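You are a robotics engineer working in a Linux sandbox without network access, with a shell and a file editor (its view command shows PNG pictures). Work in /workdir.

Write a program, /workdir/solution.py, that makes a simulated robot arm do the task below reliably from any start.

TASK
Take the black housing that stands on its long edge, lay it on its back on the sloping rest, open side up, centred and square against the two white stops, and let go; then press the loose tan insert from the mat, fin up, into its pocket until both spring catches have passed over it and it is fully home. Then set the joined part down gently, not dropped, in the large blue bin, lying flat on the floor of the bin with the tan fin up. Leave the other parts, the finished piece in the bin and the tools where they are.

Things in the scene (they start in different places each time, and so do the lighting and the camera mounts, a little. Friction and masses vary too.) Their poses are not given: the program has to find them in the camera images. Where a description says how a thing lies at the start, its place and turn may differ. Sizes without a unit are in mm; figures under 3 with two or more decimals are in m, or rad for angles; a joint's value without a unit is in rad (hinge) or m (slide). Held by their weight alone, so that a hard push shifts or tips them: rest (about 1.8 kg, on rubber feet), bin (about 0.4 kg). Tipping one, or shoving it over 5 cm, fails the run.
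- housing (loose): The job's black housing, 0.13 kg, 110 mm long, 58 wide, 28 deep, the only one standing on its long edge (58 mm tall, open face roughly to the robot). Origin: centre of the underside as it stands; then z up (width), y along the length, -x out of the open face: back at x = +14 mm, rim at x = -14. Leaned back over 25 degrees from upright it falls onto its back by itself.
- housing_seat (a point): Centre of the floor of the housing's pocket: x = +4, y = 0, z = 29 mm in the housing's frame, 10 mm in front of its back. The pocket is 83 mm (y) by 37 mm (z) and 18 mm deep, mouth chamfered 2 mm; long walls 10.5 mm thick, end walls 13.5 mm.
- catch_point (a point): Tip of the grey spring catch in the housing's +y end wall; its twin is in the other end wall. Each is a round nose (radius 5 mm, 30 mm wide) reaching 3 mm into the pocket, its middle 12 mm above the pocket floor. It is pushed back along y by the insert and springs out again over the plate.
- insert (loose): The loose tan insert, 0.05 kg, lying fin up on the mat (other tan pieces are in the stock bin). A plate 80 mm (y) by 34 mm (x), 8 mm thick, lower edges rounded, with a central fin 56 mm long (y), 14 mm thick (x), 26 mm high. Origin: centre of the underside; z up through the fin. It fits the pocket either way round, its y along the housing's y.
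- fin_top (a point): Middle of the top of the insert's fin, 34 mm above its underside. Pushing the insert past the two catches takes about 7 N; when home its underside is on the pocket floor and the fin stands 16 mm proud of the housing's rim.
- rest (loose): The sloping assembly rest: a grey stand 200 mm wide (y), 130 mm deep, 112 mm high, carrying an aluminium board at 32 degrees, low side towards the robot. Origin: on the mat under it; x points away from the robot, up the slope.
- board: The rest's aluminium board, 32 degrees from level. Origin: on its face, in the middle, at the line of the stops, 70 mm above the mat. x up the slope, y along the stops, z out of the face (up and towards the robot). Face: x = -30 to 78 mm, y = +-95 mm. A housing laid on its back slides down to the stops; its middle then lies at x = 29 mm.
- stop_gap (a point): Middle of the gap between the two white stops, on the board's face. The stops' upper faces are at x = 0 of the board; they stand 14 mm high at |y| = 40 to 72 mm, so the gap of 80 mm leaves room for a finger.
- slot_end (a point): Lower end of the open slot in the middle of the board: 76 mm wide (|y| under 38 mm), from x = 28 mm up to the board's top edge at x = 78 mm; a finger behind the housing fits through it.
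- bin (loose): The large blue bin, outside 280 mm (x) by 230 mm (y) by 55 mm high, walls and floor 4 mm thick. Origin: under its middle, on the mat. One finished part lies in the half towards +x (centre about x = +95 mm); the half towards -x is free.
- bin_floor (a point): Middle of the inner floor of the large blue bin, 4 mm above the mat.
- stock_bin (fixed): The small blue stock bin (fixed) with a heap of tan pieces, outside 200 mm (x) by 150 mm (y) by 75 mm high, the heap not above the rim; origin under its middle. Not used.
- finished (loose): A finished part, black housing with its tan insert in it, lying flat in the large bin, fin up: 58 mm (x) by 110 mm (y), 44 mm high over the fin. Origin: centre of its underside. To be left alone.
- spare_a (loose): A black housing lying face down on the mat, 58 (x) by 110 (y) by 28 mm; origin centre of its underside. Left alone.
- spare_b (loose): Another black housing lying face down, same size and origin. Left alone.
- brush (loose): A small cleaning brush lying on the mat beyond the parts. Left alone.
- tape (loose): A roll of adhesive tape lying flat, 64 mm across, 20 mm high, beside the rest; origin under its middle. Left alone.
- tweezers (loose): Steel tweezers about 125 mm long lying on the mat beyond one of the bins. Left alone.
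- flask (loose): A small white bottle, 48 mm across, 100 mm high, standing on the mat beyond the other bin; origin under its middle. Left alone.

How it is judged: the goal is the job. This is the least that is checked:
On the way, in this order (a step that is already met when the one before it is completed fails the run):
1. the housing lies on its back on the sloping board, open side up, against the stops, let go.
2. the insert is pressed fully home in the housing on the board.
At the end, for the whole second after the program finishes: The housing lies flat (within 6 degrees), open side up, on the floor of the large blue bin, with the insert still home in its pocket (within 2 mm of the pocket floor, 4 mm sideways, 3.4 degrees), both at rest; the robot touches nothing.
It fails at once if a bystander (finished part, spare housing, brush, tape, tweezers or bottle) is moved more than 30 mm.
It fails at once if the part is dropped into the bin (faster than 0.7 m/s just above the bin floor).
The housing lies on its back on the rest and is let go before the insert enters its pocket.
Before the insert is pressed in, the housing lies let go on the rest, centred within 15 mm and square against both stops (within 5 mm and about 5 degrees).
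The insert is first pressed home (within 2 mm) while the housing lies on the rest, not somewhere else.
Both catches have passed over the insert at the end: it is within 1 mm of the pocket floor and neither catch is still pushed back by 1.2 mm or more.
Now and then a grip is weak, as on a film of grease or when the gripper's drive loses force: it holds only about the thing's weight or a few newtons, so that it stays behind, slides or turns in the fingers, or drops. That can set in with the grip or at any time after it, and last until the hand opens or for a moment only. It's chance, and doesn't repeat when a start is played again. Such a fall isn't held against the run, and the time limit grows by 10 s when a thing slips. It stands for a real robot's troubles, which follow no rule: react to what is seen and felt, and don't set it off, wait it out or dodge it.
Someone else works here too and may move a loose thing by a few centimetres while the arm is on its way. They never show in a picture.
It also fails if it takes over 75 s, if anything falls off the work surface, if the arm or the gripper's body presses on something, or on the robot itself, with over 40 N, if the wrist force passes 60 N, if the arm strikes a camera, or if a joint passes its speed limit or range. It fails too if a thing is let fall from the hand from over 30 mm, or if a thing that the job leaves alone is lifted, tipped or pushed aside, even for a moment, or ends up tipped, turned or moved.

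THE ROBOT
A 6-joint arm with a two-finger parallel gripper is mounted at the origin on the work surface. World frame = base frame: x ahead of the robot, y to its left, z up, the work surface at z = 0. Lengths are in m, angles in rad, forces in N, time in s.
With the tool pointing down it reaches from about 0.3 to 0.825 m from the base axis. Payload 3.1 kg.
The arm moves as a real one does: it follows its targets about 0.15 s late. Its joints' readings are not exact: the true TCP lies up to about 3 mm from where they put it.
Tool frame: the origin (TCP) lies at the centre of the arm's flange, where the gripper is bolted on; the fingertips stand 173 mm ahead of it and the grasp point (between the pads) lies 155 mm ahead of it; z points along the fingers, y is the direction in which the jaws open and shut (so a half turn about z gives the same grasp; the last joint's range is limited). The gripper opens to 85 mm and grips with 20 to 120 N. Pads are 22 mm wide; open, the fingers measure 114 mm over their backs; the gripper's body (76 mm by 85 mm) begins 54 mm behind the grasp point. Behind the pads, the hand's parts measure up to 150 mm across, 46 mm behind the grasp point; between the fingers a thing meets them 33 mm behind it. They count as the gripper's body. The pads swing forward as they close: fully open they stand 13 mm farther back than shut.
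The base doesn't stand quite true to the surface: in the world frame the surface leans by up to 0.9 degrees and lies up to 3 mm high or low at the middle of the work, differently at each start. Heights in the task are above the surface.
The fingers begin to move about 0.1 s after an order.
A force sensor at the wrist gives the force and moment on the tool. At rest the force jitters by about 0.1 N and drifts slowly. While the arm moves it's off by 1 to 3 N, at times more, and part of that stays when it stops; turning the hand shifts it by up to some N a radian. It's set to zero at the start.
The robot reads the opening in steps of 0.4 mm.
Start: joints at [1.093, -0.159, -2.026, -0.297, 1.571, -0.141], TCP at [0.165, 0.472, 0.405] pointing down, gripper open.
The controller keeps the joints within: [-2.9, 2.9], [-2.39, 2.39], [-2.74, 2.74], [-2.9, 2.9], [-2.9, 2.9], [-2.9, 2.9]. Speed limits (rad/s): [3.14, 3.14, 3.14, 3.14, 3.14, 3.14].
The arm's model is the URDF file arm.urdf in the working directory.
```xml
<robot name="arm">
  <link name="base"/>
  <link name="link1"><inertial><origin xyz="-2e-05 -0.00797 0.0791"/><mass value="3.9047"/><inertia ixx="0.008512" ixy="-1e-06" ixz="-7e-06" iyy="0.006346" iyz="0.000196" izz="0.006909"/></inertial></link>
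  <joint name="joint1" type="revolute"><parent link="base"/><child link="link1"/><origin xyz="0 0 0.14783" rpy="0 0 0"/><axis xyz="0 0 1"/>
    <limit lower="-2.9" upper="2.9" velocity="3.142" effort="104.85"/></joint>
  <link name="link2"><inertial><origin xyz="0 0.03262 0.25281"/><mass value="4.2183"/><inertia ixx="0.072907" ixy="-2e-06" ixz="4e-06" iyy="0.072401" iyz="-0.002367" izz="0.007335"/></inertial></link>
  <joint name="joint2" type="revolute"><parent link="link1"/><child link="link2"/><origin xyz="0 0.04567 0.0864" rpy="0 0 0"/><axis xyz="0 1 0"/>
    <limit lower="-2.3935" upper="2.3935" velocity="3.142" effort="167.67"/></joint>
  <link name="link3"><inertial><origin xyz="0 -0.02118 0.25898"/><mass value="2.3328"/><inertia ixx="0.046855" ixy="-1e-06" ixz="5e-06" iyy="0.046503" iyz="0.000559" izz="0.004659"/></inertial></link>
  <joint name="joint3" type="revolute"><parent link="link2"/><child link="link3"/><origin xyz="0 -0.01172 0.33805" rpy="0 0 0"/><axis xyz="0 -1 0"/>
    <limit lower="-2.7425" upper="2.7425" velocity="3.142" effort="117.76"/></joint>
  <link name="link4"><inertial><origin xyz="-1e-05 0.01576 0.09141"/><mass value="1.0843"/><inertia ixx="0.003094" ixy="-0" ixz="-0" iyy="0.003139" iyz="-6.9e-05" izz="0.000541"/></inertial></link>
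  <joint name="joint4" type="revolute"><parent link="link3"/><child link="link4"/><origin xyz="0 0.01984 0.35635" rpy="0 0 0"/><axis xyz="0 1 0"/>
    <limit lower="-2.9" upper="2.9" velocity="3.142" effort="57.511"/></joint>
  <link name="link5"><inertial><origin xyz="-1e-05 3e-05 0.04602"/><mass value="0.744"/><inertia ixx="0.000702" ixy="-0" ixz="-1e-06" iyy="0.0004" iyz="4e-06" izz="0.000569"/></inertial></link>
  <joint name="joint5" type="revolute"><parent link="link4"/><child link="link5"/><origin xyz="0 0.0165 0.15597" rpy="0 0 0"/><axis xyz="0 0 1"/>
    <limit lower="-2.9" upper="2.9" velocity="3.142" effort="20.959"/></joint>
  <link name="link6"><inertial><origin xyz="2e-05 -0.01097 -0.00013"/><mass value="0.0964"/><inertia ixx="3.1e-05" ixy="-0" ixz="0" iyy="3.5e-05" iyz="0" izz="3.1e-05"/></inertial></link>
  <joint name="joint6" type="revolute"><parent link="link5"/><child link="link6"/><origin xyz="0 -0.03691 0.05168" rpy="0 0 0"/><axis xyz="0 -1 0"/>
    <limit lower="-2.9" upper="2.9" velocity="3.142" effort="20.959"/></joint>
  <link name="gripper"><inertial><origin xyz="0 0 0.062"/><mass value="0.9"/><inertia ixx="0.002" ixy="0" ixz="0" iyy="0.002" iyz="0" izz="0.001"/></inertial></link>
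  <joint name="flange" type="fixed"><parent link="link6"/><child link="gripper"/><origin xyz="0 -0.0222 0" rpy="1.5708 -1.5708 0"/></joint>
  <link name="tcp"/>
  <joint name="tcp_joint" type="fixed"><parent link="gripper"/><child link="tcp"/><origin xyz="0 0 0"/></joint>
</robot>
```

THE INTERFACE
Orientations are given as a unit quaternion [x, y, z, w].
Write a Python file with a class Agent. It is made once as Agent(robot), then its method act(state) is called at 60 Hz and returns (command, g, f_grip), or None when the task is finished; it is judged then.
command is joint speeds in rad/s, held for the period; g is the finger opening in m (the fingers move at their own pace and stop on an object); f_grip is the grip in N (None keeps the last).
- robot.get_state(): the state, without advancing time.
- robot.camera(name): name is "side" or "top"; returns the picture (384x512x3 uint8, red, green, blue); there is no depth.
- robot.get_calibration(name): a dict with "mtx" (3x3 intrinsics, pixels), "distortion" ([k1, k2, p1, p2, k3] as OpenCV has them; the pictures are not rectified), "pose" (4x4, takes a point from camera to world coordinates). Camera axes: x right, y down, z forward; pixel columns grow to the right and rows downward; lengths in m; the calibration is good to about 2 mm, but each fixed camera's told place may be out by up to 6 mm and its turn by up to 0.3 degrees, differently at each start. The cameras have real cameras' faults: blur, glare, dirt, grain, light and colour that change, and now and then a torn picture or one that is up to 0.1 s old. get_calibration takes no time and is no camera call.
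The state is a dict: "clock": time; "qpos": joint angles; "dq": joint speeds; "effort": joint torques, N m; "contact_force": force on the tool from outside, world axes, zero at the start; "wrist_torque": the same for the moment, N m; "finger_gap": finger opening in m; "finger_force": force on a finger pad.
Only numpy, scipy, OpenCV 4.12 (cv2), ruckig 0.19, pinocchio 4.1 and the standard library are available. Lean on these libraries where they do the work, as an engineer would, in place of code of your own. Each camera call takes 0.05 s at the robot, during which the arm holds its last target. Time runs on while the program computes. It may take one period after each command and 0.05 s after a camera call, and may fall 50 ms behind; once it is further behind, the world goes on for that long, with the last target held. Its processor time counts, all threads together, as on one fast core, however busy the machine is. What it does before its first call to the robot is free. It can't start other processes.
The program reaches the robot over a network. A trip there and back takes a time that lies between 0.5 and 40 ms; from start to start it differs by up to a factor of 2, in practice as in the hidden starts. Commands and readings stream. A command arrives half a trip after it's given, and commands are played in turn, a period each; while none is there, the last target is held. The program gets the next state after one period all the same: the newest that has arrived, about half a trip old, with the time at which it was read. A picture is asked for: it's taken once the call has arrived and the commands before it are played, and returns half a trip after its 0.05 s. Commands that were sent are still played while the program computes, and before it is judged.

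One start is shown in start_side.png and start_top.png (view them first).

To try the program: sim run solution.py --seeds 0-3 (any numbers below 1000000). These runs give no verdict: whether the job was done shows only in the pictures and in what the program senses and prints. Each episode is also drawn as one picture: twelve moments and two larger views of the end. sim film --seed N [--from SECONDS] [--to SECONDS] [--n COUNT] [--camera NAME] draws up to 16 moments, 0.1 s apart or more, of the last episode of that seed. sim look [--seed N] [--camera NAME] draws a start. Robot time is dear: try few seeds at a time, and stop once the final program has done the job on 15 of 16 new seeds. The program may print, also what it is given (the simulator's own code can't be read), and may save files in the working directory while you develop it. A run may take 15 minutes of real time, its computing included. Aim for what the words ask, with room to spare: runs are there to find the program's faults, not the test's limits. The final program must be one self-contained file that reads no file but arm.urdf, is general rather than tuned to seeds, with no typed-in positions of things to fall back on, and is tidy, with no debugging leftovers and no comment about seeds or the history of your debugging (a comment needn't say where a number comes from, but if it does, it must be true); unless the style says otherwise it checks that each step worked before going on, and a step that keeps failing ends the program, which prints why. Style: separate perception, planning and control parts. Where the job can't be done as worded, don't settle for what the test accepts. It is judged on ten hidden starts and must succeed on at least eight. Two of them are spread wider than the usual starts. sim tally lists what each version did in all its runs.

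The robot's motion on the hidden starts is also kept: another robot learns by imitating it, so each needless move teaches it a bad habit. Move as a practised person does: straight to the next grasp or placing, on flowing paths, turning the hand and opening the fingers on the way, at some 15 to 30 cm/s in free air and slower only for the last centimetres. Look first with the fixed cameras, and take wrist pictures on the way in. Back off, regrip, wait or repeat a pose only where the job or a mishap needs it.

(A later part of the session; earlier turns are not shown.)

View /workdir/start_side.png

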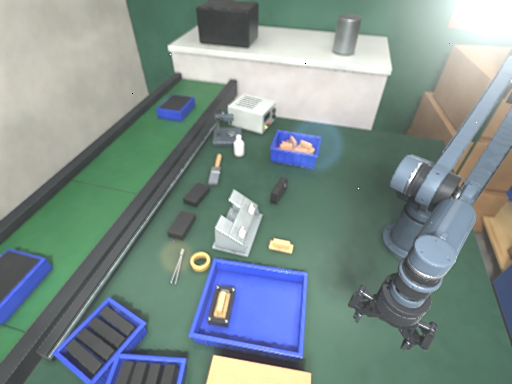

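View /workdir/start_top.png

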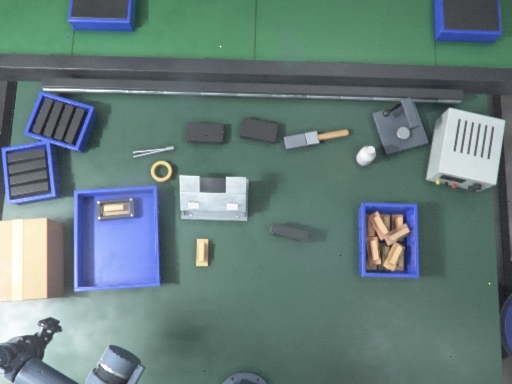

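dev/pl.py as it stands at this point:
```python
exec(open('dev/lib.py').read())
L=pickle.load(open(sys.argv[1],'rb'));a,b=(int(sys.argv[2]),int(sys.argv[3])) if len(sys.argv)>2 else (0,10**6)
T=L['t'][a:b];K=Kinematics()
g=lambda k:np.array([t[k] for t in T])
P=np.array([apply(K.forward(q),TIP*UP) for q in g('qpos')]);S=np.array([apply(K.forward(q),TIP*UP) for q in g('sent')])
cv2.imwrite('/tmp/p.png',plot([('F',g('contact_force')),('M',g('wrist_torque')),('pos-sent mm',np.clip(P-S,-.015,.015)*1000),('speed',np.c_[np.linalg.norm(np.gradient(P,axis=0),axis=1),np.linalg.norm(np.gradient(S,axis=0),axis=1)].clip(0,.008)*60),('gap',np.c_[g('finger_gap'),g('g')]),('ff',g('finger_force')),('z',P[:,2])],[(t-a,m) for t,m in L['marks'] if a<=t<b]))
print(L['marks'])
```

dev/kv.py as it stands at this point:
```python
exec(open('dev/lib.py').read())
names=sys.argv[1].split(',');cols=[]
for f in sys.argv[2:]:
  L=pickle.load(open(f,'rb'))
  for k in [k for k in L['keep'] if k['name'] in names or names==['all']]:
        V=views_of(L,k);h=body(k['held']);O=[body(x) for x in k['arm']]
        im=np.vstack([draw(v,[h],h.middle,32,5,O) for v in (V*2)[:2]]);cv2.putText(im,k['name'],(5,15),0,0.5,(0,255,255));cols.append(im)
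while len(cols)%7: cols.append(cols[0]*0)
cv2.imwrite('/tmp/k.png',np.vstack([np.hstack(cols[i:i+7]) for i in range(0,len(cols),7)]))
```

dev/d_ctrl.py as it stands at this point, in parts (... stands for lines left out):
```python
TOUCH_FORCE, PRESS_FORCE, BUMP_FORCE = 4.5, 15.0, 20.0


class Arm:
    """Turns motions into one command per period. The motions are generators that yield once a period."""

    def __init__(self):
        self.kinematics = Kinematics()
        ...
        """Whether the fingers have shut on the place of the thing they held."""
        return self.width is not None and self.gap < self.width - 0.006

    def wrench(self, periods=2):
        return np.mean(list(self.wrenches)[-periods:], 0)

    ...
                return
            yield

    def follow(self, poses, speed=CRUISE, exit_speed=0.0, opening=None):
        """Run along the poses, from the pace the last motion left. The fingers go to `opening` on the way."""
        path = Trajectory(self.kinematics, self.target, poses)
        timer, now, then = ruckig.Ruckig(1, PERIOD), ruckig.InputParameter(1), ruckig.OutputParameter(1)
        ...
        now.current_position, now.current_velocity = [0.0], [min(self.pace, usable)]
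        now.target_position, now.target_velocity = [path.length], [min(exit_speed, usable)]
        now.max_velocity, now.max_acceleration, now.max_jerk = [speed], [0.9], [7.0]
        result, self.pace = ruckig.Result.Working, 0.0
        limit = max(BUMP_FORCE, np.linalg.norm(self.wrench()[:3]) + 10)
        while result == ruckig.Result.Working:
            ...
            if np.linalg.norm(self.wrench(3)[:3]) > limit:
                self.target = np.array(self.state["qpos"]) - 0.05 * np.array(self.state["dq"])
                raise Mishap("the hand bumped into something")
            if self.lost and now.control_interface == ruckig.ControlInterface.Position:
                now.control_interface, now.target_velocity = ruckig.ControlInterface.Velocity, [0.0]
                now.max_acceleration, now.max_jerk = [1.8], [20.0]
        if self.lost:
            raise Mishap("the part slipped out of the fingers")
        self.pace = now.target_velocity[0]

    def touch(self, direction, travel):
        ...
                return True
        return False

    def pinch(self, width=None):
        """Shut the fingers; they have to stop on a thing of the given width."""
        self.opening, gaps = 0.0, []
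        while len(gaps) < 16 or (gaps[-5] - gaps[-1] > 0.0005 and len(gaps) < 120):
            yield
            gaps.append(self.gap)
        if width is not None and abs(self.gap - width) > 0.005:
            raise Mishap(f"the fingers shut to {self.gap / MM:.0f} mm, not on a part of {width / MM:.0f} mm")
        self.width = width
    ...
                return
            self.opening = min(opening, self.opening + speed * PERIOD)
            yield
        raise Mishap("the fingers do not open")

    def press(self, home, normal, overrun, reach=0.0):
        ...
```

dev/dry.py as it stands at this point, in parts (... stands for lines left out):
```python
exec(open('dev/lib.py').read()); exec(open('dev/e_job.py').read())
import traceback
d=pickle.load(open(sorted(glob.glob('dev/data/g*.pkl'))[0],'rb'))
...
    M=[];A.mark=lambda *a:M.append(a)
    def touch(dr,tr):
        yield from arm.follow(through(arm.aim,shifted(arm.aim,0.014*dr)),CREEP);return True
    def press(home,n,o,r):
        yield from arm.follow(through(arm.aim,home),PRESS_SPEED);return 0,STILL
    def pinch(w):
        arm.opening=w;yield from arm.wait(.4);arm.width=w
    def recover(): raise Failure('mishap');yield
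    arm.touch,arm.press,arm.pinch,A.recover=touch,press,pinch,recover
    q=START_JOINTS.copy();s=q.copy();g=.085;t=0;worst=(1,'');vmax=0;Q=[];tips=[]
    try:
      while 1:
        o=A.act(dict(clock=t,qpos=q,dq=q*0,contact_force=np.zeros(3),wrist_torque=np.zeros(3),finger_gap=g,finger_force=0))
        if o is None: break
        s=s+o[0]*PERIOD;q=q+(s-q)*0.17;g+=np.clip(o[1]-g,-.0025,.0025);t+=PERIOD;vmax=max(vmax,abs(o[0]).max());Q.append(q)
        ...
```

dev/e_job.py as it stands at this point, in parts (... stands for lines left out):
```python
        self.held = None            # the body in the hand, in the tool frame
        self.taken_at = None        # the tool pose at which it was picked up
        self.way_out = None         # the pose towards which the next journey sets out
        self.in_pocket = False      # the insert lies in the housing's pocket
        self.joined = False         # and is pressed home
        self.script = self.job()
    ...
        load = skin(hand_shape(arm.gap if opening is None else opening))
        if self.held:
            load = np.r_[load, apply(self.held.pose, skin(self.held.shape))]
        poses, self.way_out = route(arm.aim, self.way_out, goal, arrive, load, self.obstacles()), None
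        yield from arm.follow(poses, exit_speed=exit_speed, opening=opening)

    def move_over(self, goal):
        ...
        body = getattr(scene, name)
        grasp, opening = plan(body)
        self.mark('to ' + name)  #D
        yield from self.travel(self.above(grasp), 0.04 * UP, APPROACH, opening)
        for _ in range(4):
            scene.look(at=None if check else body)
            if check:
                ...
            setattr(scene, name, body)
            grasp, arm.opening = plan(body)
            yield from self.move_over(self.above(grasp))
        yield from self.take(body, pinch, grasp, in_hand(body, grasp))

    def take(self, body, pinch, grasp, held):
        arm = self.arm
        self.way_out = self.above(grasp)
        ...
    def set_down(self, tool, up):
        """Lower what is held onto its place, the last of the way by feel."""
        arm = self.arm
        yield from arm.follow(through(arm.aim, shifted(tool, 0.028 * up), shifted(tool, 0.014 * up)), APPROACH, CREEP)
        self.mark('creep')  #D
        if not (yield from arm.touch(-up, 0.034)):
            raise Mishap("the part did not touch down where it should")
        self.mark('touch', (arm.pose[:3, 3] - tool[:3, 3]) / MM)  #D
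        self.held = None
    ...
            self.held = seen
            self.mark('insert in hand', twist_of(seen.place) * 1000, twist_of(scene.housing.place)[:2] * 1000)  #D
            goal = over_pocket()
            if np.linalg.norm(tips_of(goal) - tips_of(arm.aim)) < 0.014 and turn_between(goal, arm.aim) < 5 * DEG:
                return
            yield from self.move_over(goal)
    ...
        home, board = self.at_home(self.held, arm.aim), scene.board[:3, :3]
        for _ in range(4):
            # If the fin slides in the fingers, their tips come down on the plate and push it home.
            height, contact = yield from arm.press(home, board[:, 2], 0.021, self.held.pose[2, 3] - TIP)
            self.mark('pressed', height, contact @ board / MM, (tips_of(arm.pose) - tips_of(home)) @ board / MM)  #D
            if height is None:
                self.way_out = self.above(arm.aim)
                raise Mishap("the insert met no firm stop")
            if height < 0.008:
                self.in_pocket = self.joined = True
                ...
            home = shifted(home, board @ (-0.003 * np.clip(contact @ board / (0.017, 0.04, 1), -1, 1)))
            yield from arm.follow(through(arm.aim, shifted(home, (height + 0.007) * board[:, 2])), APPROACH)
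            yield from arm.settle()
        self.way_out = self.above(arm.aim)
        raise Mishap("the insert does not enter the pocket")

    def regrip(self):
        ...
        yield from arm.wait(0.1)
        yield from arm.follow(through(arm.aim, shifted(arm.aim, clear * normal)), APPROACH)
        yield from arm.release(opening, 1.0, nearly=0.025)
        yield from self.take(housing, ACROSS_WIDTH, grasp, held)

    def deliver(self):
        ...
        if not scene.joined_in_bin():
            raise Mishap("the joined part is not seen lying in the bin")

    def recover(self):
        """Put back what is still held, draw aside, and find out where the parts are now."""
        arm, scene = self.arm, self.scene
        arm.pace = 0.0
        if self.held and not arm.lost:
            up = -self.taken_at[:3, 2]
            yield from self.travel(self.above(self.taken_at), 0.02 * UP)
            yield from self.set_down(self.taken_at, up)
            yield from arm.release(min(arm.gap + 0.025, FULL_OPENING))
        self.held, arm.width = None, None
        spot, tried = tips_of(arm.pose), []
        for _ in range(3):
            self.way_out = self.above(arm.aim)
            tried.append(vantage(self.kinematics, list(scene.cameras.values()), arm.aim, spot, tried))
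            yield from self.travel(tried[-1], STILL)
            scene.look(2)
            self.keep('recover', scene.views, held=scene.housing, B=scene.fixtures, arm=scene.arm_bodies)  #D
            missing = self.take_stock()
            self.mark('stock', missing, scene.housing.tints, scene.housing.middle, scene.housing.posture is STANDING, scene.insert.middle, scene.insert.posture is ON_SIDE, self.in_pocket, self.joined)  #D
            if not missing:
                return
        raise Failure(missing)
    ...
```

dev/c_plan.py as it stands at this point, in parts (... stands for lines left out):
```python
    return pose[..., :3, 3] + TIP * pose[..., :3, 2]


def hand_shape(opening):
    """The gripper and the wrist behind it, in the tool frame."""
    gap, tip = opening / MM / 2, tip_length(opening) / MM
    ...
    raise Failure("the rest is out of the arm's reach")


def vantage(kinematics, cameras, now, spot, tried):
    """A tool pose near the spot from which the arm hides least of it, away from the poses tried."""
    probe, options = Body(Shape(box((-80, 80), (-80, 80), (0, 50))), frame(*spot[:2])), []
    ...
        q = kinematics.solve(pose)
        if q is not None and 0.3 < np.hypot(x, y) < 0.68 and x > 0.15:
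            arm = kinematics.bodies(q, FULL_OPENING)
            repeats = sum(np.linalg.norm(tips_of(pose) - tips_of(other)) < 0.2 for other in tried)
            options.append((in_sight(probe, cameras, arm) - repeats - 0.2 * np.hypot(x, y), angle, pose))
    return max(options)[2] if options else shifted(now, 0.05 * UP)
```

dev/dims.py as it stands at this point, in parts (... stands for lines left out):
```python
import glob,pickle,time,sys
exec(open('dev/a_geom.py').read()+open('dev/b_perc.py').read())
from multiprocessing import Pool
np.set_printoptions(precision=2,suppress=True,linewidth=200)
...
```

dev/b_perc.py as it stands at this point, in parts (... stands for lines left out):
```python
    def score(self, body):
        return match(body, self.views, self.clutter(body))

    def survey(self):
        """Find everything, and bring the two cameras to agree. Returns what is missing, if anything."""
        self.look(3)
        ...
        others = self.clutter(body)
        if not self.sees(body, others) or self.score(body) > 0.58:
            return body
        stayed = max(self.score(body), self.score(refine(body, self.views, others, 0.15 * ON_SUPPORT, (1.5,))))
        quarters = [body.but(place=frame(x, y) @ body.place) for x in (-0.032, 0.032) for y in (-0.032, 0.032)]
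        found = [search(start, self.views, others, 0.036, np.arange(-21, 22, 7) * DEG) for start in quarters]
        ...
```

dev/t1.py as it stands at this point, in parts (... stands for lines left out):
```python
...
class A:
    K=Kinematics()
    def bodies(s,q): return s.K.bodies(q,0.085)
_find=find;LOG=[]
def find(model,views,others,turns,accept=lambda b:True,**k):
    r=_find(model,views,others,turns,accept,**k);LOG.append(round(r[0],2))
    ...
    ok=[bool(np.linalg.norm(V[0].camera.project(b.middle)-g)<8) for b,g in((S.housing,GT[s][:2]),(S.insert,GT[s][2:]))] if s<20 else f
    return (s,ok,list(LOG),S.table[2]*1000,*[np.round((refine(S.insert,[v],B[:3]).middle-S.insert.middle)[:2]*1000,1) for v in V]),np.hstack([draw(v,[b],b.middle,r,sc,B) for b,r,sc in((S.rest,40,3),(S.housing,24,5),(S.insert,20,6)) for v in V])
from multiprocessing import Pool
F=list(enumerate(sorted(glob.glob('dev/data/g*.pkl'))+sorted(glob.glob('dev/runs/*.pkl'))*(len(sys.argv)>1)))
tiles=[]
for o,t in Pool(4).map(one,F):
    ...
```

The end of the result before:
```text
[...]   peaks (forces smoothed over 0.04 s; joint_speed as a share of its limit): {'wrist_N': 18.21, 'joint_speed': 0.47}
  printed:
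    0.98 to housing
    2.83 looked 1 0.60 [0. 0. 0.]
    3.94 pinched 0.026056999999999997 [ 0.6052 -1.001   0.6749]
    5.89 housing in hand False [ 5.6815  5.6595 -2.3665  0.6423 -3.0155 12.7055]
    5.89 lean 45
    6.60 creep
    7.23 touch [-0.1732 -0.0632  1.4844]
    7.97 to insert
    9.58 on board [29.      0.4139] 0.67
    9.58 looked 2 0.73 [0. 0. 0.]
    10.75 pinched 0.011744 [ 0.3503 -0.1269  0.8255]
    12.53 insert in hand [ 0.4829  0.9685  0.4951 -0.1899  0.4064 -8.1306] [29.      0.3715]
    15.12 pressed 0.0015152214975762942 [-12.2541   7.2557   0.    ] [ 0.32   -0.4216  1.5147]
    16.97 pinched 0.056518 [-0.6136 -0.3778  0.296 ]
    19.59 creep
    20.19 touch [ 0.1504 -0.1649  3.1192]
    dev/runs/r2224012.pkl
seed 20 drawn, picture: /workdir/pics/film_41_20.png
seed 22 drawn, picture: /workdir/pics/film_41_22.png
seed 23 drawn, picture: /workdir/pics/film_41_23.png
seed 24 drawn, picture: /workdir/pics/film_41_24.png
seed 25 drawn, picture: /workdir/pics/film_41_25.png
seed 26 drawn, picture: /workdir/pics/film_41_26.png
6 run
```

View /workdir/pics/film_41_23.png

```bash
cd /workdir; python dev/pl.py dev/runs/r2223713.pkl 620 1500; python dev/kv.py insert,end dev/runs/r2223*.pkl dev/runs/r2224012.pkl
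```

View /tmp/p.png

View /tmp/k.png

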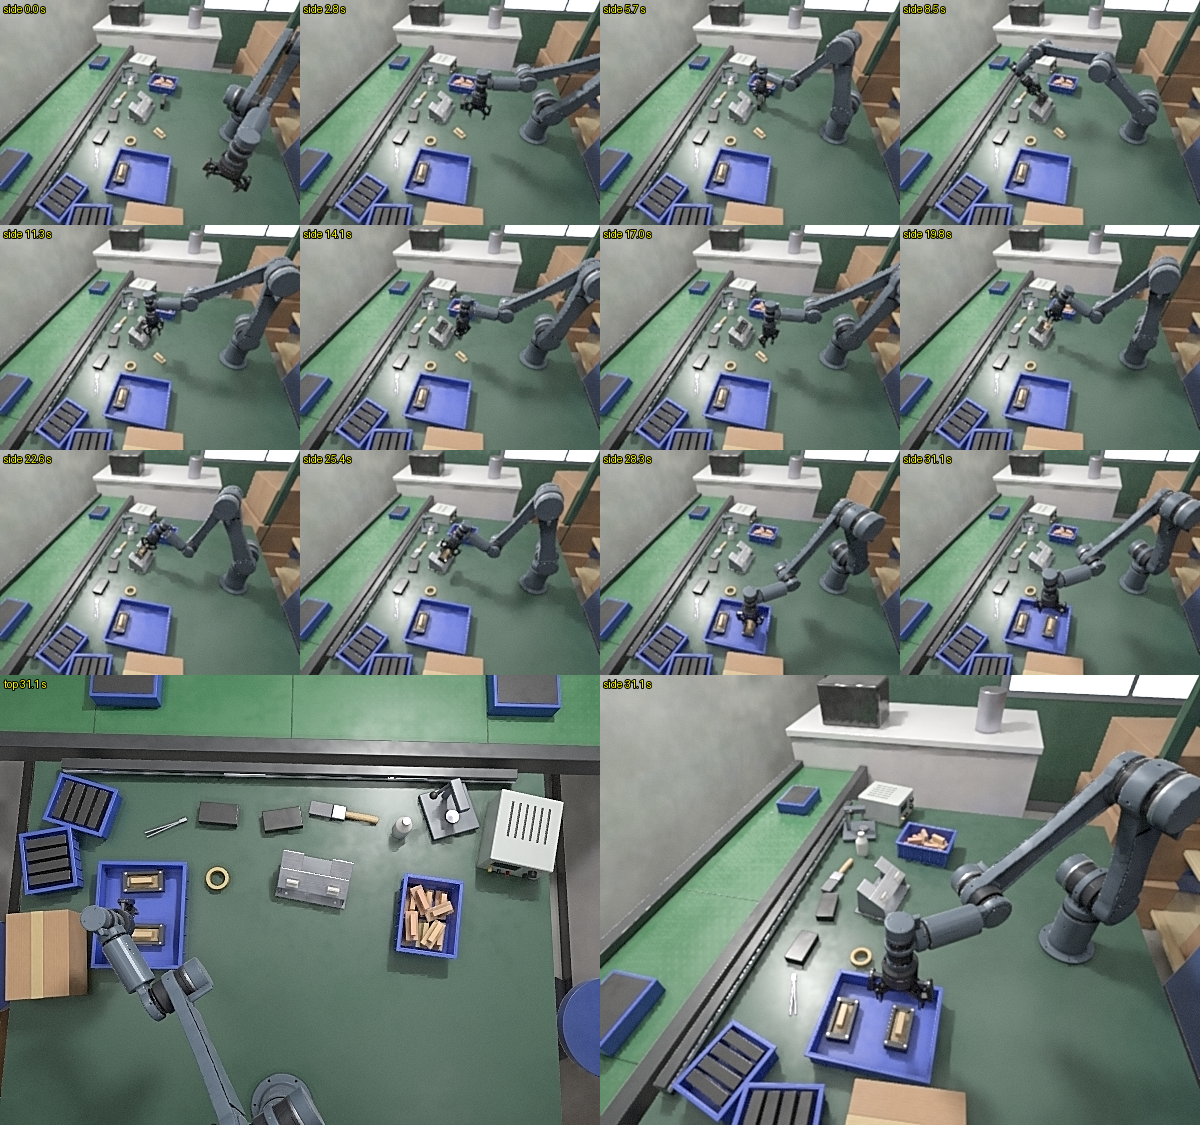

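```text
[(1, 'to housing'), (190, 'looked'), (221, 'looked'), (291, 'pinched'), (400, 'housing in hand'), (400, 'lean'), (433, 'creep'), (472, 'touch'), (516, 'to insert'), (627, 'on board'), (627, 'looked'), (690, 'pinched'), (824, 'stock'), (824, 'to insert'), (905, 'on board'), (905, 'looked'), (968, 'pinched'), (1076, 'insert in hand'), (1210, 'pressed'), (1317, 'pinched'), (1499, 'creep'), (1541, 'touch')]
```

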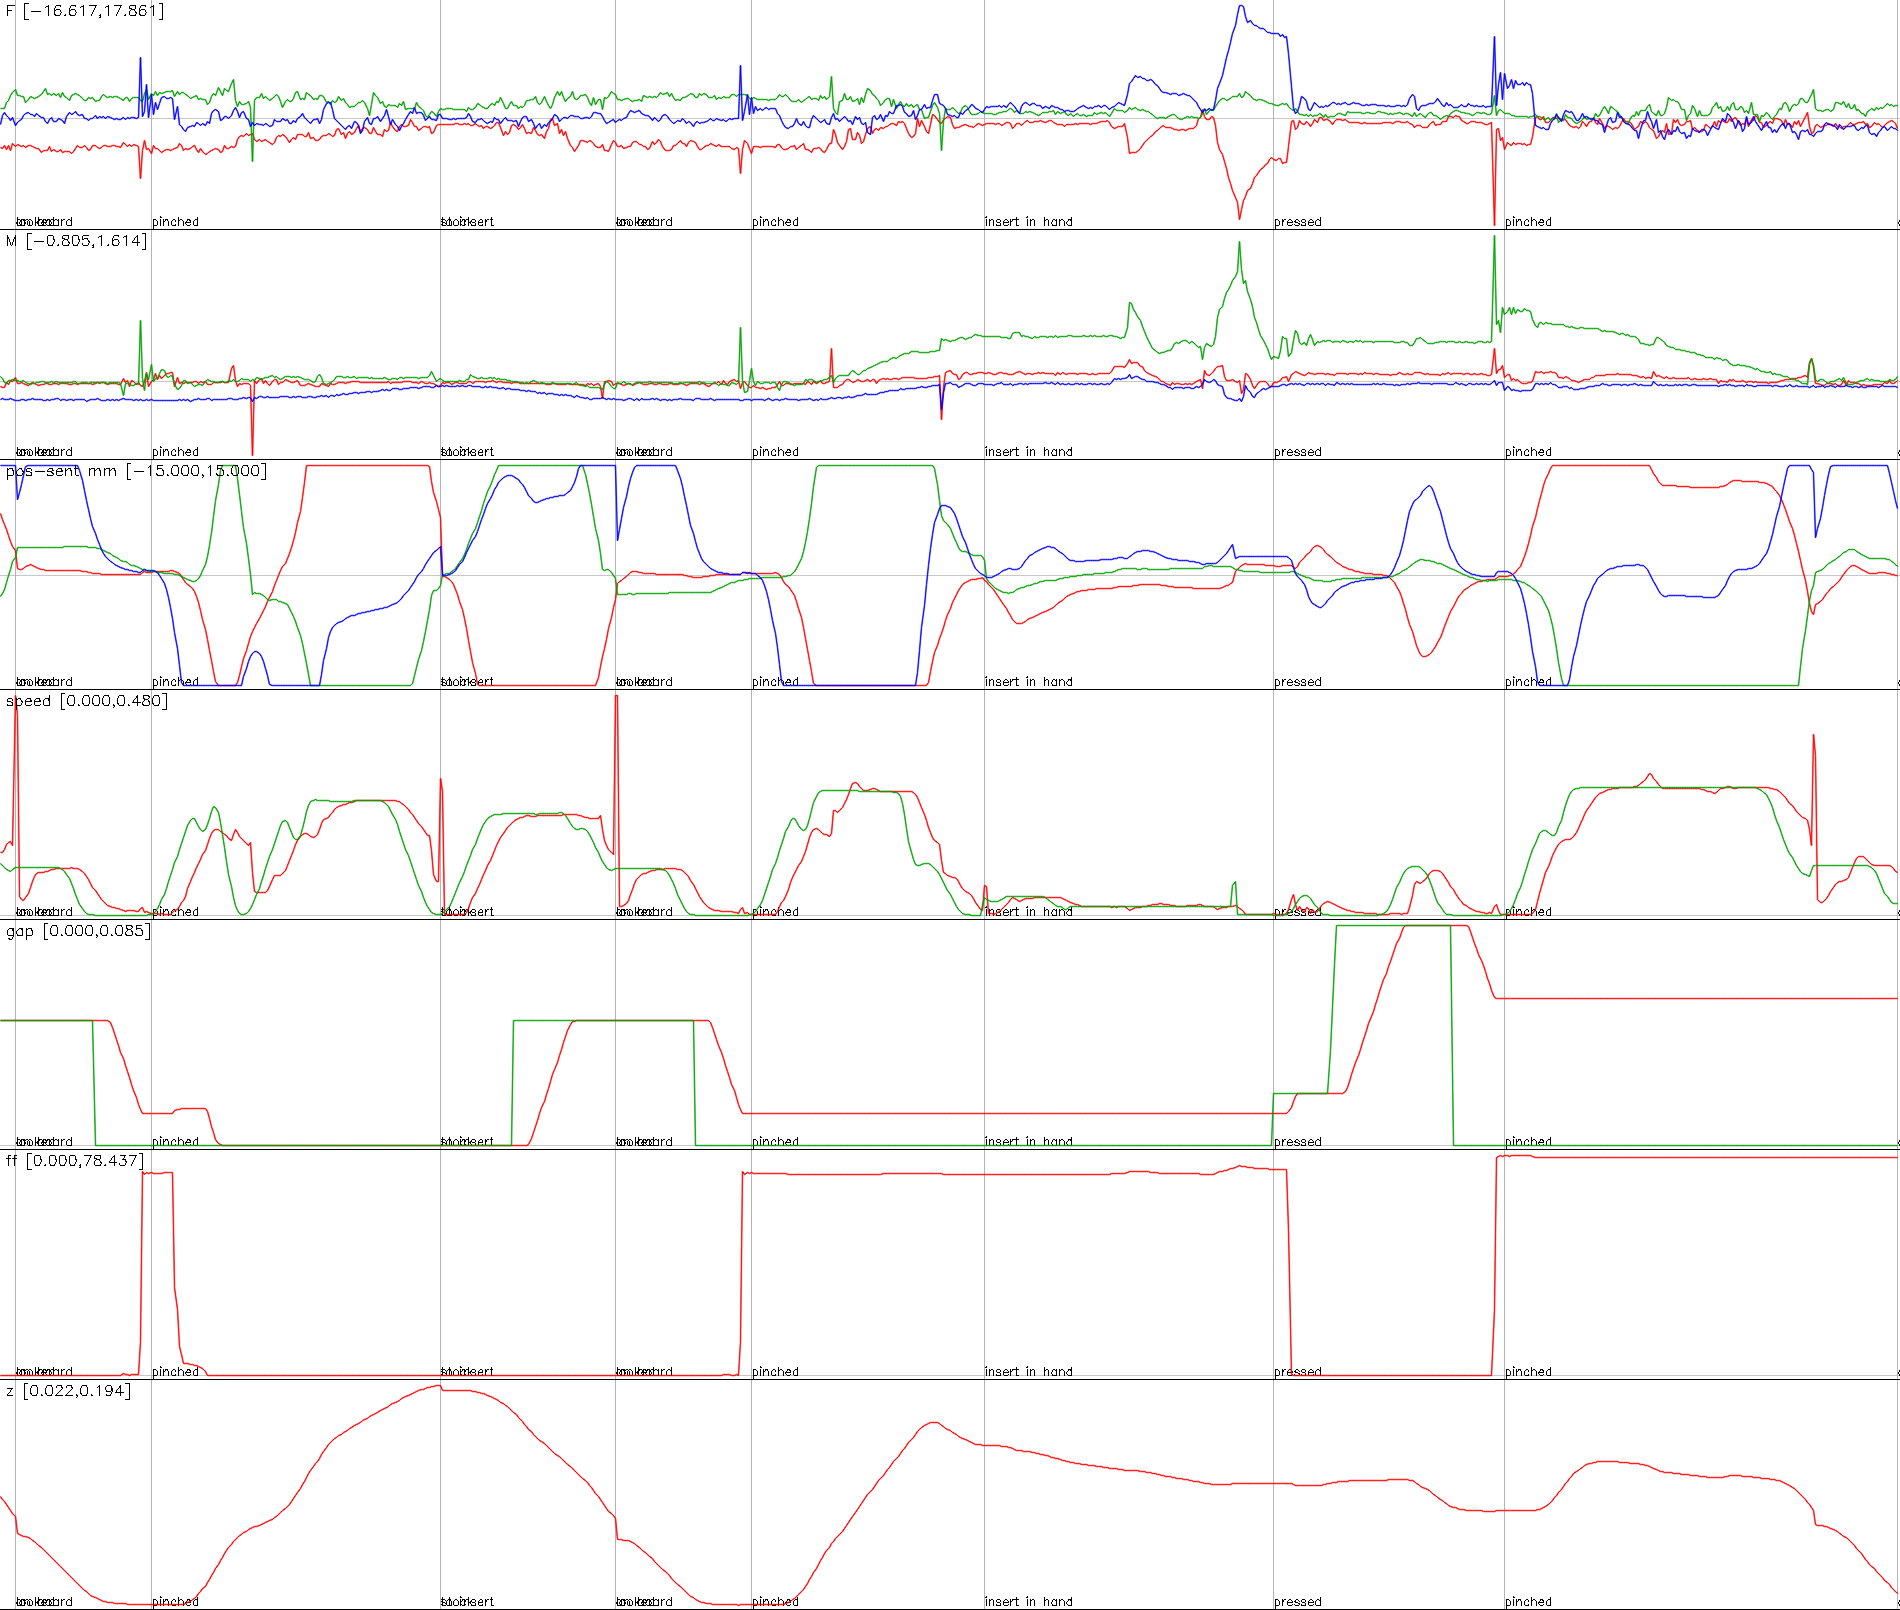

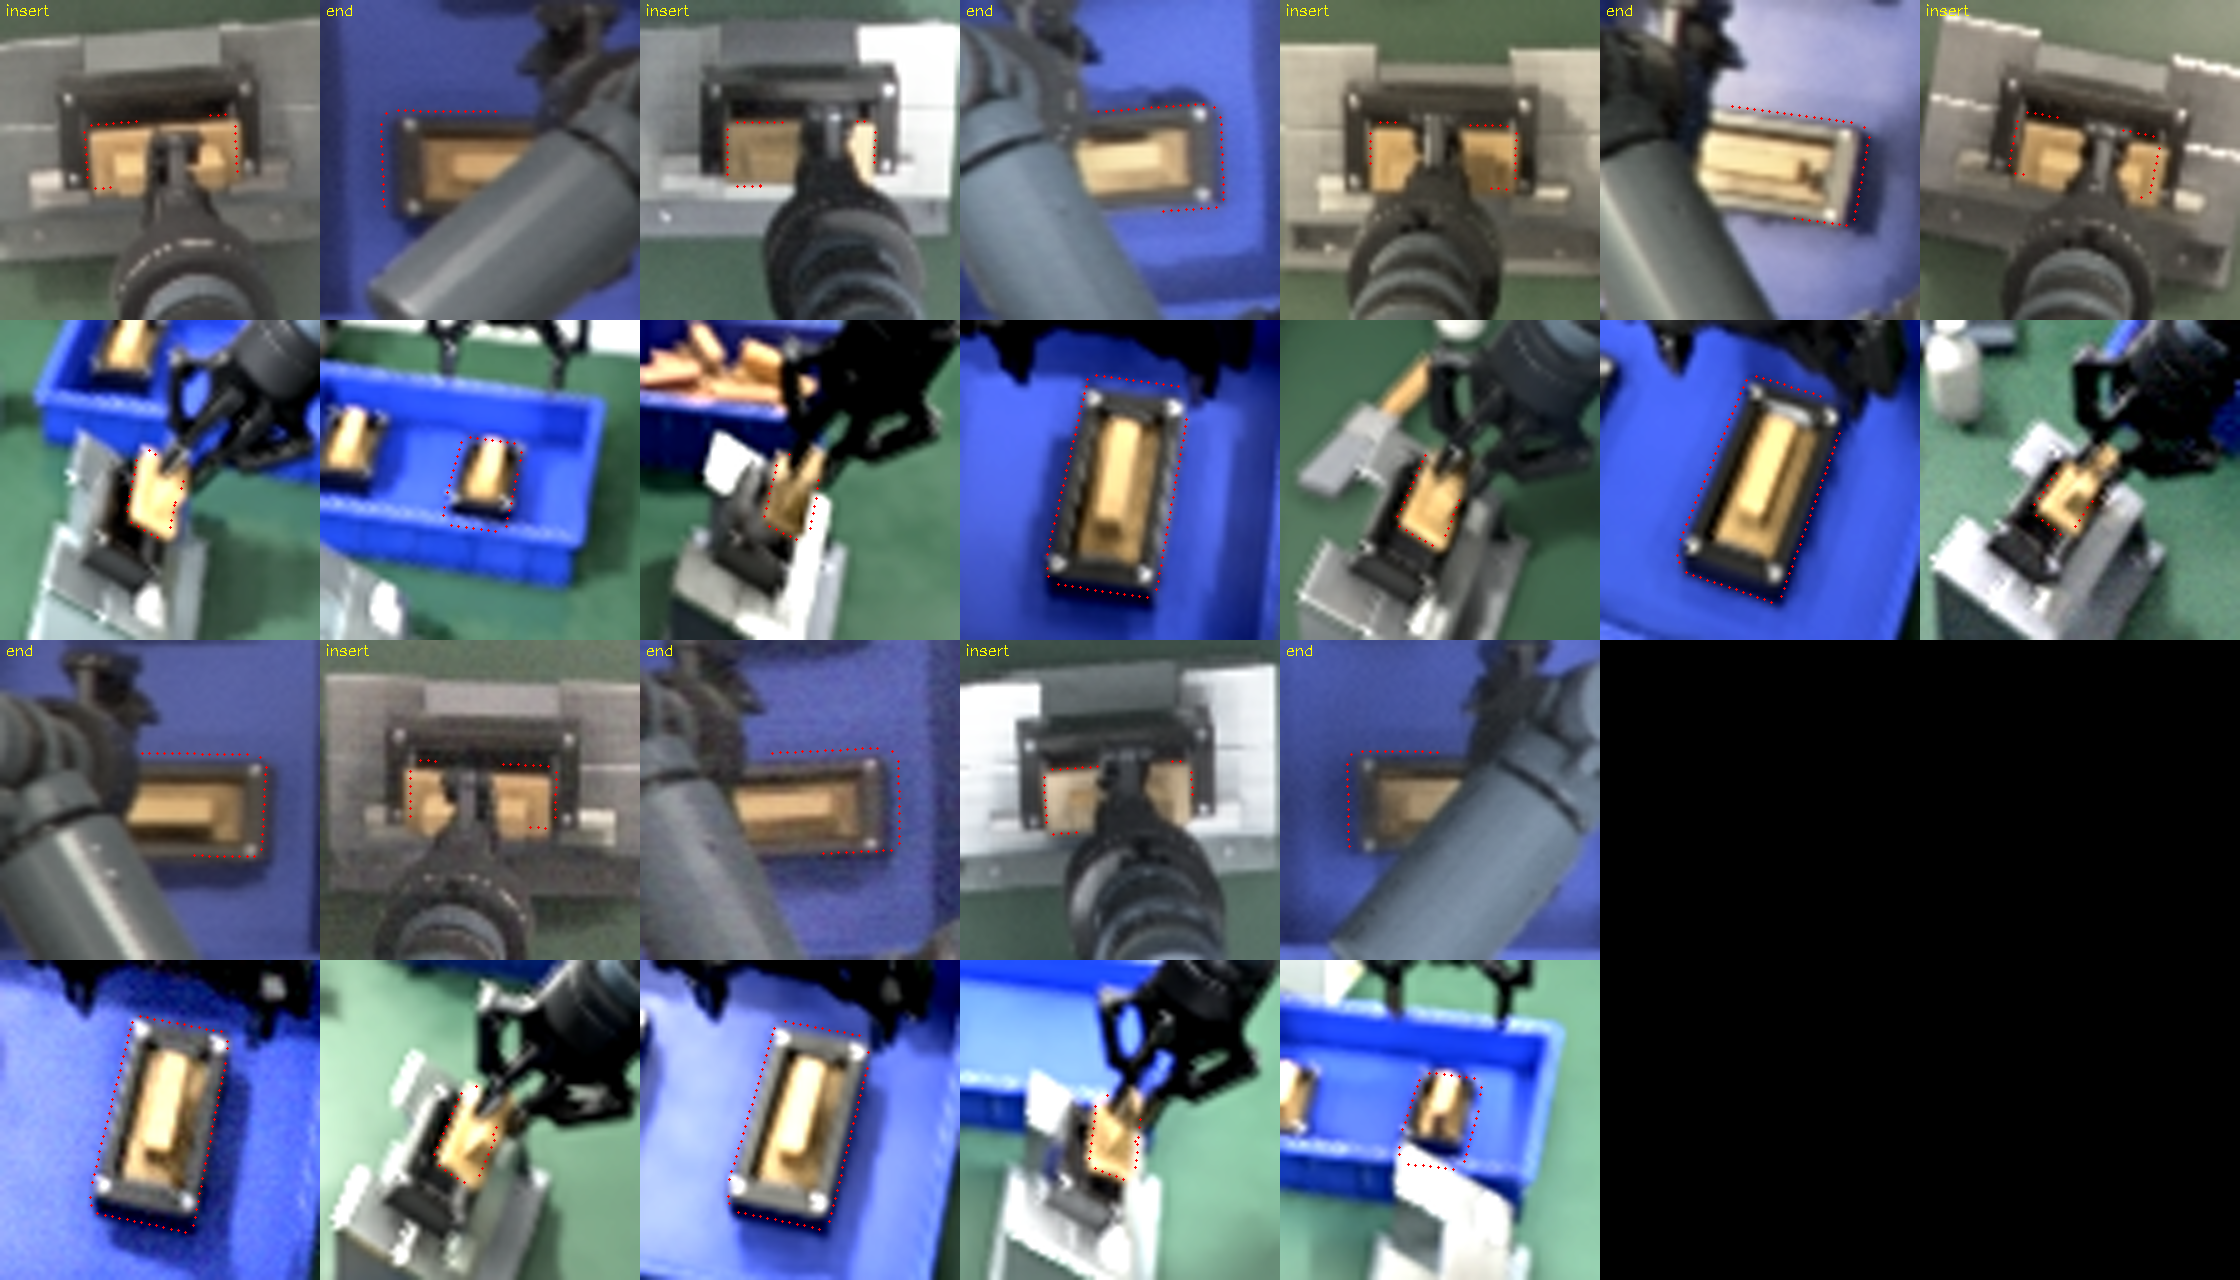

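```bash
cd /workdir; python - <<'E'
s=open('dev/d_ctrl.py').read()
s=s.replace('''    def wrench(self''','''    @property
    def weak(self):
        """Whether the pads press on the held thing with only a little of the force asked for."""
        return self.width is not None and self.state["finger_force"] < 0.2 * GRIP_FORCE

    def wrench(self''')
s=s.replace('''exit_speed=0.0, opening=None):
        """Run along the poses, from the pace the last motion left. The fingers go to `opening` on the way."""''','''exit_speed=0.0, opening=None, turn_back=0.0):
        """Run along the poses, from the pace the last motion left. The fingers go to `opening` on the way.

        Brakes if the held thing is lost, or if the grip is felt to weaken within the first `turn_back`.
        """''')
s=s.replace("result, self.pace = ruckig.Result.Working, 0.0","result, trouble, self.pace = ruckig.Result.Working, None, 0.0")
s=s.replace('''            if self.lost and now.control_interface == ruckig.ControlInterface.Position:
''','''            if not trouble and (self.lost or (self.weak and progress < turn_back)):
                trouble = "the part slipped out of the fingers" if self.lost else "the grip went weak"
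''')
s=s.replace('''        if self.lost:
            raise Mishap("the part slipped out of the fingers")
''','''        if trouble:
            raise Mishap(trouble)
''')
s=s.replace('''    def pinch(self, width=None):''','''    def pinch(self, width):''').replace("if width is not None and abs(self.gap - width)","if abs(self.gap - width)")
s=s.replace('''        raise Mishap("the fingers do not open")''','''        self.opening = max(0.0, self.gap - 0.008)
        raise Mishap("the fingers do not open")''')
a=s.index('    def press(')
s=s[:a]+'''    def press(self, home, normal, overrun, reach):
        """Push towards the tool pose `home` along -normal until a firm stop, or `overrun` past it.

        On the way in, the tool is steered onto the line through `home`; near the work it gives way to
        side forces, and near home it turns about the pads' normal until what it holds lies level.
        `reach` is how far that thing extends beyond the tips. Returns a Stop, or None if there was none.
        """
        def aside(vector):
            return vector - (vector @ normal) * normal

        def offset(pose):
            return (pose @ pivot - home @ pivot)[:3, 3]

        zero, start, pivot = self.wrench(8), self.aim, frame(z=TIP + reach)
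        height = first_height = offset(start) @ normal
        astray, give = aside(offset(start)), np.zeros(3)
        turn = pin.log3(home[:3, :3].T @ start[:3, :3])
        level = firm_for = speed = self.pace = 0.0
        first_felt = None
        for _ in range(round(7 / PERIOD)):
            pose, (force, moment) = self.pose, np.split(self.wrench() - zero, 2)
            push, above = force @ normal, offset(pose) @ normal
            moment = moment - np.cross(pivot[2, 3] * pose[:3, 2], force)
            rocking = moment @ pose[:3, 1] if above < 0.01 else 0.0
            if self.lost or above < -overrun:
                return None
            if first_felt is None and push > 3.5:
                first_felt = above

            if push > PRESS_FORCE and not firm_for:
                height, firm_for = height + speed * LAG * 0.9, PERIOD
            elif firm_for:
                firm_for = firm_for + PERIOD if push > 0.5 * PRESS_FORCE else 0.0
            if firm_for > 0.3 and (abs(rocking) < 0.02 * push or firm_for > 1.8):
                return Stop(above, first_felt - above, np.cross(normal, moment) / push)

            if firm_for:
                speed = 0.00012 * (PRESS_FORCE + 3 - push)
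            else:
                to_rim = above - RIM_HEIGHT
                unsettled = np.linalg.norm(aside(offset(pose)) - give) > 0.0015 and 0.004 < to_rim < 0.009
                wanted = 0.005 if unsettled else PRESS_SPEED * (2.2 if to_rim > 0.014 else 1.0)
                speed += np.clip(wanted - speed, -0.2 * PERIOD, 0.2 * PERIOD)
                if to_rim < 0.004:
                    side = aside(force)
                    give = give + 0.0012 * PERIOD * side * max(0.0, 1 - 1.2 / (np.linalg.norm(side) + 1e-9))
            height, astray = height - speed * PERIOD, astray * 0.88
            level += 0.25 * PERIOD * np.sign(rocking) * max(0.0, abs(rocking) - 0.2)
            share = np.clip((height - 0.01) / max(first_height - 0.01, 0.005), 0, 1)
            turned = home @ pivot @ nudge(np.r_[STILL, share * turn + (0, level, 0)]) @ inv(pivot)
            self.steer(shifted(turned, height * normal + astray + give))
            yield
        return None
'''
s=s.replace('''

class Arm:''','''
# Where a press was stopped: the height above home, the stroke since the first resistance was felt,
# and the point of contact as seen from the tool's axis.
Stop = collections.namedtuple("Stop", "height stroke contact")


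class Arm:''')
open('dev/d_ctrl.py','w').write(s)

s=open('dev/e_job.py').read()
a=s.index("            height, contact = yield");b=s.index("        self.way_out = self.above(arm.aim)\n        raise Mishap(\"the insert does not")
s=s[:a]+'''            stop = yield from arm.press(home, board[:, 2], 0.021, self.held.pose[2, 3] - TIP)
            self.mark('pressed', stop and (round(stop.height / MM, 1), round(stop.stroke / MM, 1), stop.contact @ board / MM), (tips_of(arm.pose) - tips_of(home)) @ board / MM)  #D
            if stop is None:
                break
            if stop.height < (0.013 if stop.stroke > 0.009 else 0.007):
                self.in_pocket = self.joined = True
                self.held = None
                return
            # It stands on the rim: lift it off, and try again away from where it touched.
            home = shifted(home, board @ (-0.003 * np.clip(stop.contact @ board / (0.017, 0.04, 1), -1, 1)))
            yield from arm.follow(through(arm.aim, shifted(home, (stop.height + 0.007) * board[:, 2])), APPROACH)
            yield from arm.settle()
'''+s[b:]
s=s.replace("the insert does not enter the pocket","the insert did not go home")
s=s.replace('''        poses, self.way_out = route(arm.aim, self.way_out, goal, arrive, load, self.obstacles()), None
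        yield from arm.follow(poses, exit_speed=exit_speed, opening=opening)''','''        turn_back = 0.0 if self.way_out is None else 0.08
        poses, self.way_out = route(arm.aim, self.way_out, goal, arrive, load, self.obstacles()), None
        yield from arm.follow(poses, CRUISE, exit_speed, opening, turn_back)''')
s=s.replace('''        yield from self.travel(self.above(grasp), 0.04 * UP, APPROACH, opening)
''','''        if distance(arm.aim, self.above(grasp)) > 0.02:
            yield from self.travel(self.above(grasp), 0.04 * UP, APPROACH, opening)
        else:
            yield from arm.release(opening, 1.0, nearly=0.02)
''')
s=s.replace("np.linalg.norm(tips_of(goal) - tips_of(arm.aim)) < 0.014","distance(goal, arm.aim) < 0.014")
s=s.replace("        yield from self.take(body, pinch, grasp, in_hand(body, grasp))","        yield from self.take(pinch, grasp, in_hand(body, grasp))").replace("def take(self, body, pinch,","def take(self, pinch,").replace("self.take(housing, ACROSS","self.take(ACROSS")
s=s.replace('''        yield from arm.follow(through(arm.aim, shifted(tool, 0.028 * up), shifted(tool, 0.014 * up)), APPROACH, CREEP)
        self.mark('creep')  #D
        if not (yield from arm.touch(-up, 0.034)):
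''','''        height = (tips_of(arm.aim) - tips_of(tool)) @ up
        way = [shifted(tool, h * up) for h in (0.028, 0.014) if h < height - 0.004]
        if way:
            yield from arm.follow(through(arm.aim, *way), APPROACH, CREEP)
        self.mark('creep')  #D
        # In a weak grip the part slides up between the pads instead of pushing back.
        touched = yield from arm.touch(-up, (tips_of(arm.aim) - tips_of(tool)) @ up + (0.003 if arm.weak else 0.02))
        if arm.lost or not (touched or arm.weak):
''')
a=s.index("    def recover");b=s.index("        spot, tried")
s=s[:a]+'''    def recover(self):
        """Put back what is still held and find out where the parts are now, drawing aside if need be."""
        arm, scene = self.arm, self.scene
        held, arm.pace = self.held, 0.0
        if held and not arm.lost:
            if distance(arm.aim, self.taken_at) > 0.1:
                yield from self.travel(self.above(self.taken_at), 0.02 * UP)
            yield from self.set_down(self.taken_at, -self.taken_at[:3, 2])
            yield from arm.release(min(arm.gap + 0.025, FULL_OPENING))
        self.held, arm.width = None, None
        if held and distance(arm.aim, self.taken_at) < 0.14 and not self.retaken:
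            self.retaken = True
            yield from arm.follow(through(arm.aim, self.above(self.taken_at)))
            scene.look(2)
            body = scene.housing if held.shape is HOUSING else scene.insert
            self.mark('stayed?', scene.score_in_place(body))  #D
            if scene.score_in_place(body) > 0.45:
                return
        self.retaken = False
'''+s[b:]
s=s.replace('''        self.in_pocket = False      #''','''        self.retaken = False        # the last mishap was met by simply taking the part again
        self.in_pocket = False      #''')
open('dev/e_job.py','w').write(s)

s=open('dev/c_plan.py').read()
s=s.replace('''def hand_shape''','''def distance(a, b):
    return np.linalg.norm(tips_of(a) - tips_of(b))


def hand_shape''').replace("np.linalg.norm(tips_of(pose) - tips_of(other))","distance(pose, other)")
open('dev/c_plan.py','w').write(s)
s=open('dev/b_perc.py').read()
s=s.replace('''        stayed = max(self.score(body), self.score(refine(body, self.views, others, 0.15 * ON_SUPPORT, (1.5,))))''','''        stayed = self.score_in_place(body)''')
s=s.replace('''    def survey(self''','''    def score_in_place(self, body):
        """The body's score if it may shift by a few millimetres."""
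        settled = refine(body, self.views, self.clutter(body), 0.15 * ON_SUPPORT, (1.5,))
        return max(self.score(body), self.score(settled))

    def survey(self''')
open('dev/b_perc.py','w').write(s)
s=open('dev/dry.py').read()
s=s.replace("return 0,STILL","return Stop(0,0.013,STILL)").replace("finger_force=0","finger_force=70")
open('dev/dry.py','w').write(s)
E
OMP_NUM_THREADS=1 python dev/dry.py 40 1.3 | awk '$2<15 || $3<0.009 || /At|Giv|Err/'
cat > dev/t6.py <<'E'
src=open('dev/t1.py').read()
exec(src[:src.index('_find=find')])
def scene(L,k):
    S=Scene(R(L),A());S.views=views_of(L,k);S.cameras=dict(zip(k.get('names',('top','side')),[v.camera for v in S.views]))
    B=[body(x) for x in k['B']]
    S.bin,S.stock,S.rest=[b.but(shape=s) for b,s in zip(B,(BIN,STOCK,REST))];S.arm_bodies=[body(x) for x in k['arm']];return S
if __name__=='__main__':
 for f in sorted(glob.glob('dev/runs/*.pkl'))[1:]:
    L=pickle.load(open(f,'rb'))
    for k in L['keep']:
        if k['name']=='end':
            S=scene(L,k);S.housing=body(k['held']).but(shape=HOUSING);O=S.clutter(S.housing)
            h=refine(search(S.housing,S.views,O,.02,(0.,)),S.views,O);i=S.insert_in(h)
            print(f[-11:],'end %.2f'%S.score(h),None if i is None else (twist_of(i.place)*1000,round(match(i,S.views,S.arm_bodies+[h.but(shape=POCKET_WALLS)]),2)),shows_screws(h,S.views[0],S.arm_bodies))
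        if k['name']=='onboard':
            S=scene(L,k);S.housing=body(k['held']).but(shape=HOUSING);O=S.clutter(S.housing);S.fit_on_board();raw=refine(S.housing,S.views,O)
            print(f[-11:],'board %.2f'%S.score(raw),twist_of(raw.place)[[0,1,5]]*1000,'ins',S.insert_in(S.housing),shows_screws(S.housing,S.views[0],S.arm_bodies),'rest %.2f'%S.score(S.rest))
E
python dev/t6.py
```

```text
2212000.pkl board 0.66 [27.748  1.055 -2.206] ins None True rest 0.66
2212027.pkl board 0.59 [27.219  1.965  8.245] ins None True rest 0.77
2212238.pkl board 0.52 [26.09  -2.521 -0.269] ins None True rest 0.71
2212238.pkl end 0.65 (array([ -0.239,   2.324,  28.318, -13.782,  -3.643,  46.033]), 0.62) True
2212258.pkl board 0.55 [26.411 -5.855 -2.721] ins None True rest 0.65
2212258.pkl end 0.61 (array([ -0.074,  -1.158,  23.411, -24.148,   4.239,  52.526]), 0.54) False
2217517.pkl board 0.44 [26.675  0.684 -0.9  ] ins None True rest 0.59
2217517.pkl end 0.53 (array([  0.104,   2.308,  28.151, -16.291,   8.108,  23.368]), 0.62) True
2223182.pkl board 0.59 [26.64   0.081 -1.97 ] ins None True rest 0.75
2223182.pkl end 0.68 (array([  0.398,   3.187,  28.405, -12.463, -11.034,  29.156]), 0.63) True
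2223232.pkl board 0.63 [27.936 -3.799 -6.917] ins None True rest 0.69
2223232.pkl end 0.53 (array([ -3.839,  -1.563,   9.778,  23.981,  -8.833, -39.947]), 0.65) False
2223295.pkl board 0.61 [ 26.052  -0.209 -11.374] ins None True rest 0.76
2223295.pkl end 0.55 (array([ -2.296,   0.164,  25.668, -25.564,  -4.252,  14.321]), 0.72) True
2223713.pkl board 0.61 [25.985 -0.424  3.383] ins None True rest 0.67
2223713.pkl board 0.62 [25.985 -0.396  2.828] ins None True rest 0.67
2223713.pkl end 0.46 (array([ 1.158,  4.921, 23.806, -6.886,  0.256, 32.063]), 0.57) False
2223980.pkl board 0.56 [25.824  2.766  7.272] ins None True rest 0.56
2223980.pkl end 0.55 (array([  0.172,   2.766,  22.553,  -4.07 ,  -0.523, -20.624]), 0.57) True
2224012.pkl board 0.69 [24.929  0.396  6.785] ins None True rest 0.78
2224012.pkl end 0.62 (array([  0.691,   0.591,  28.8  ,  -9.119,  -5.895, -33.36 ]), 0.6) True
```

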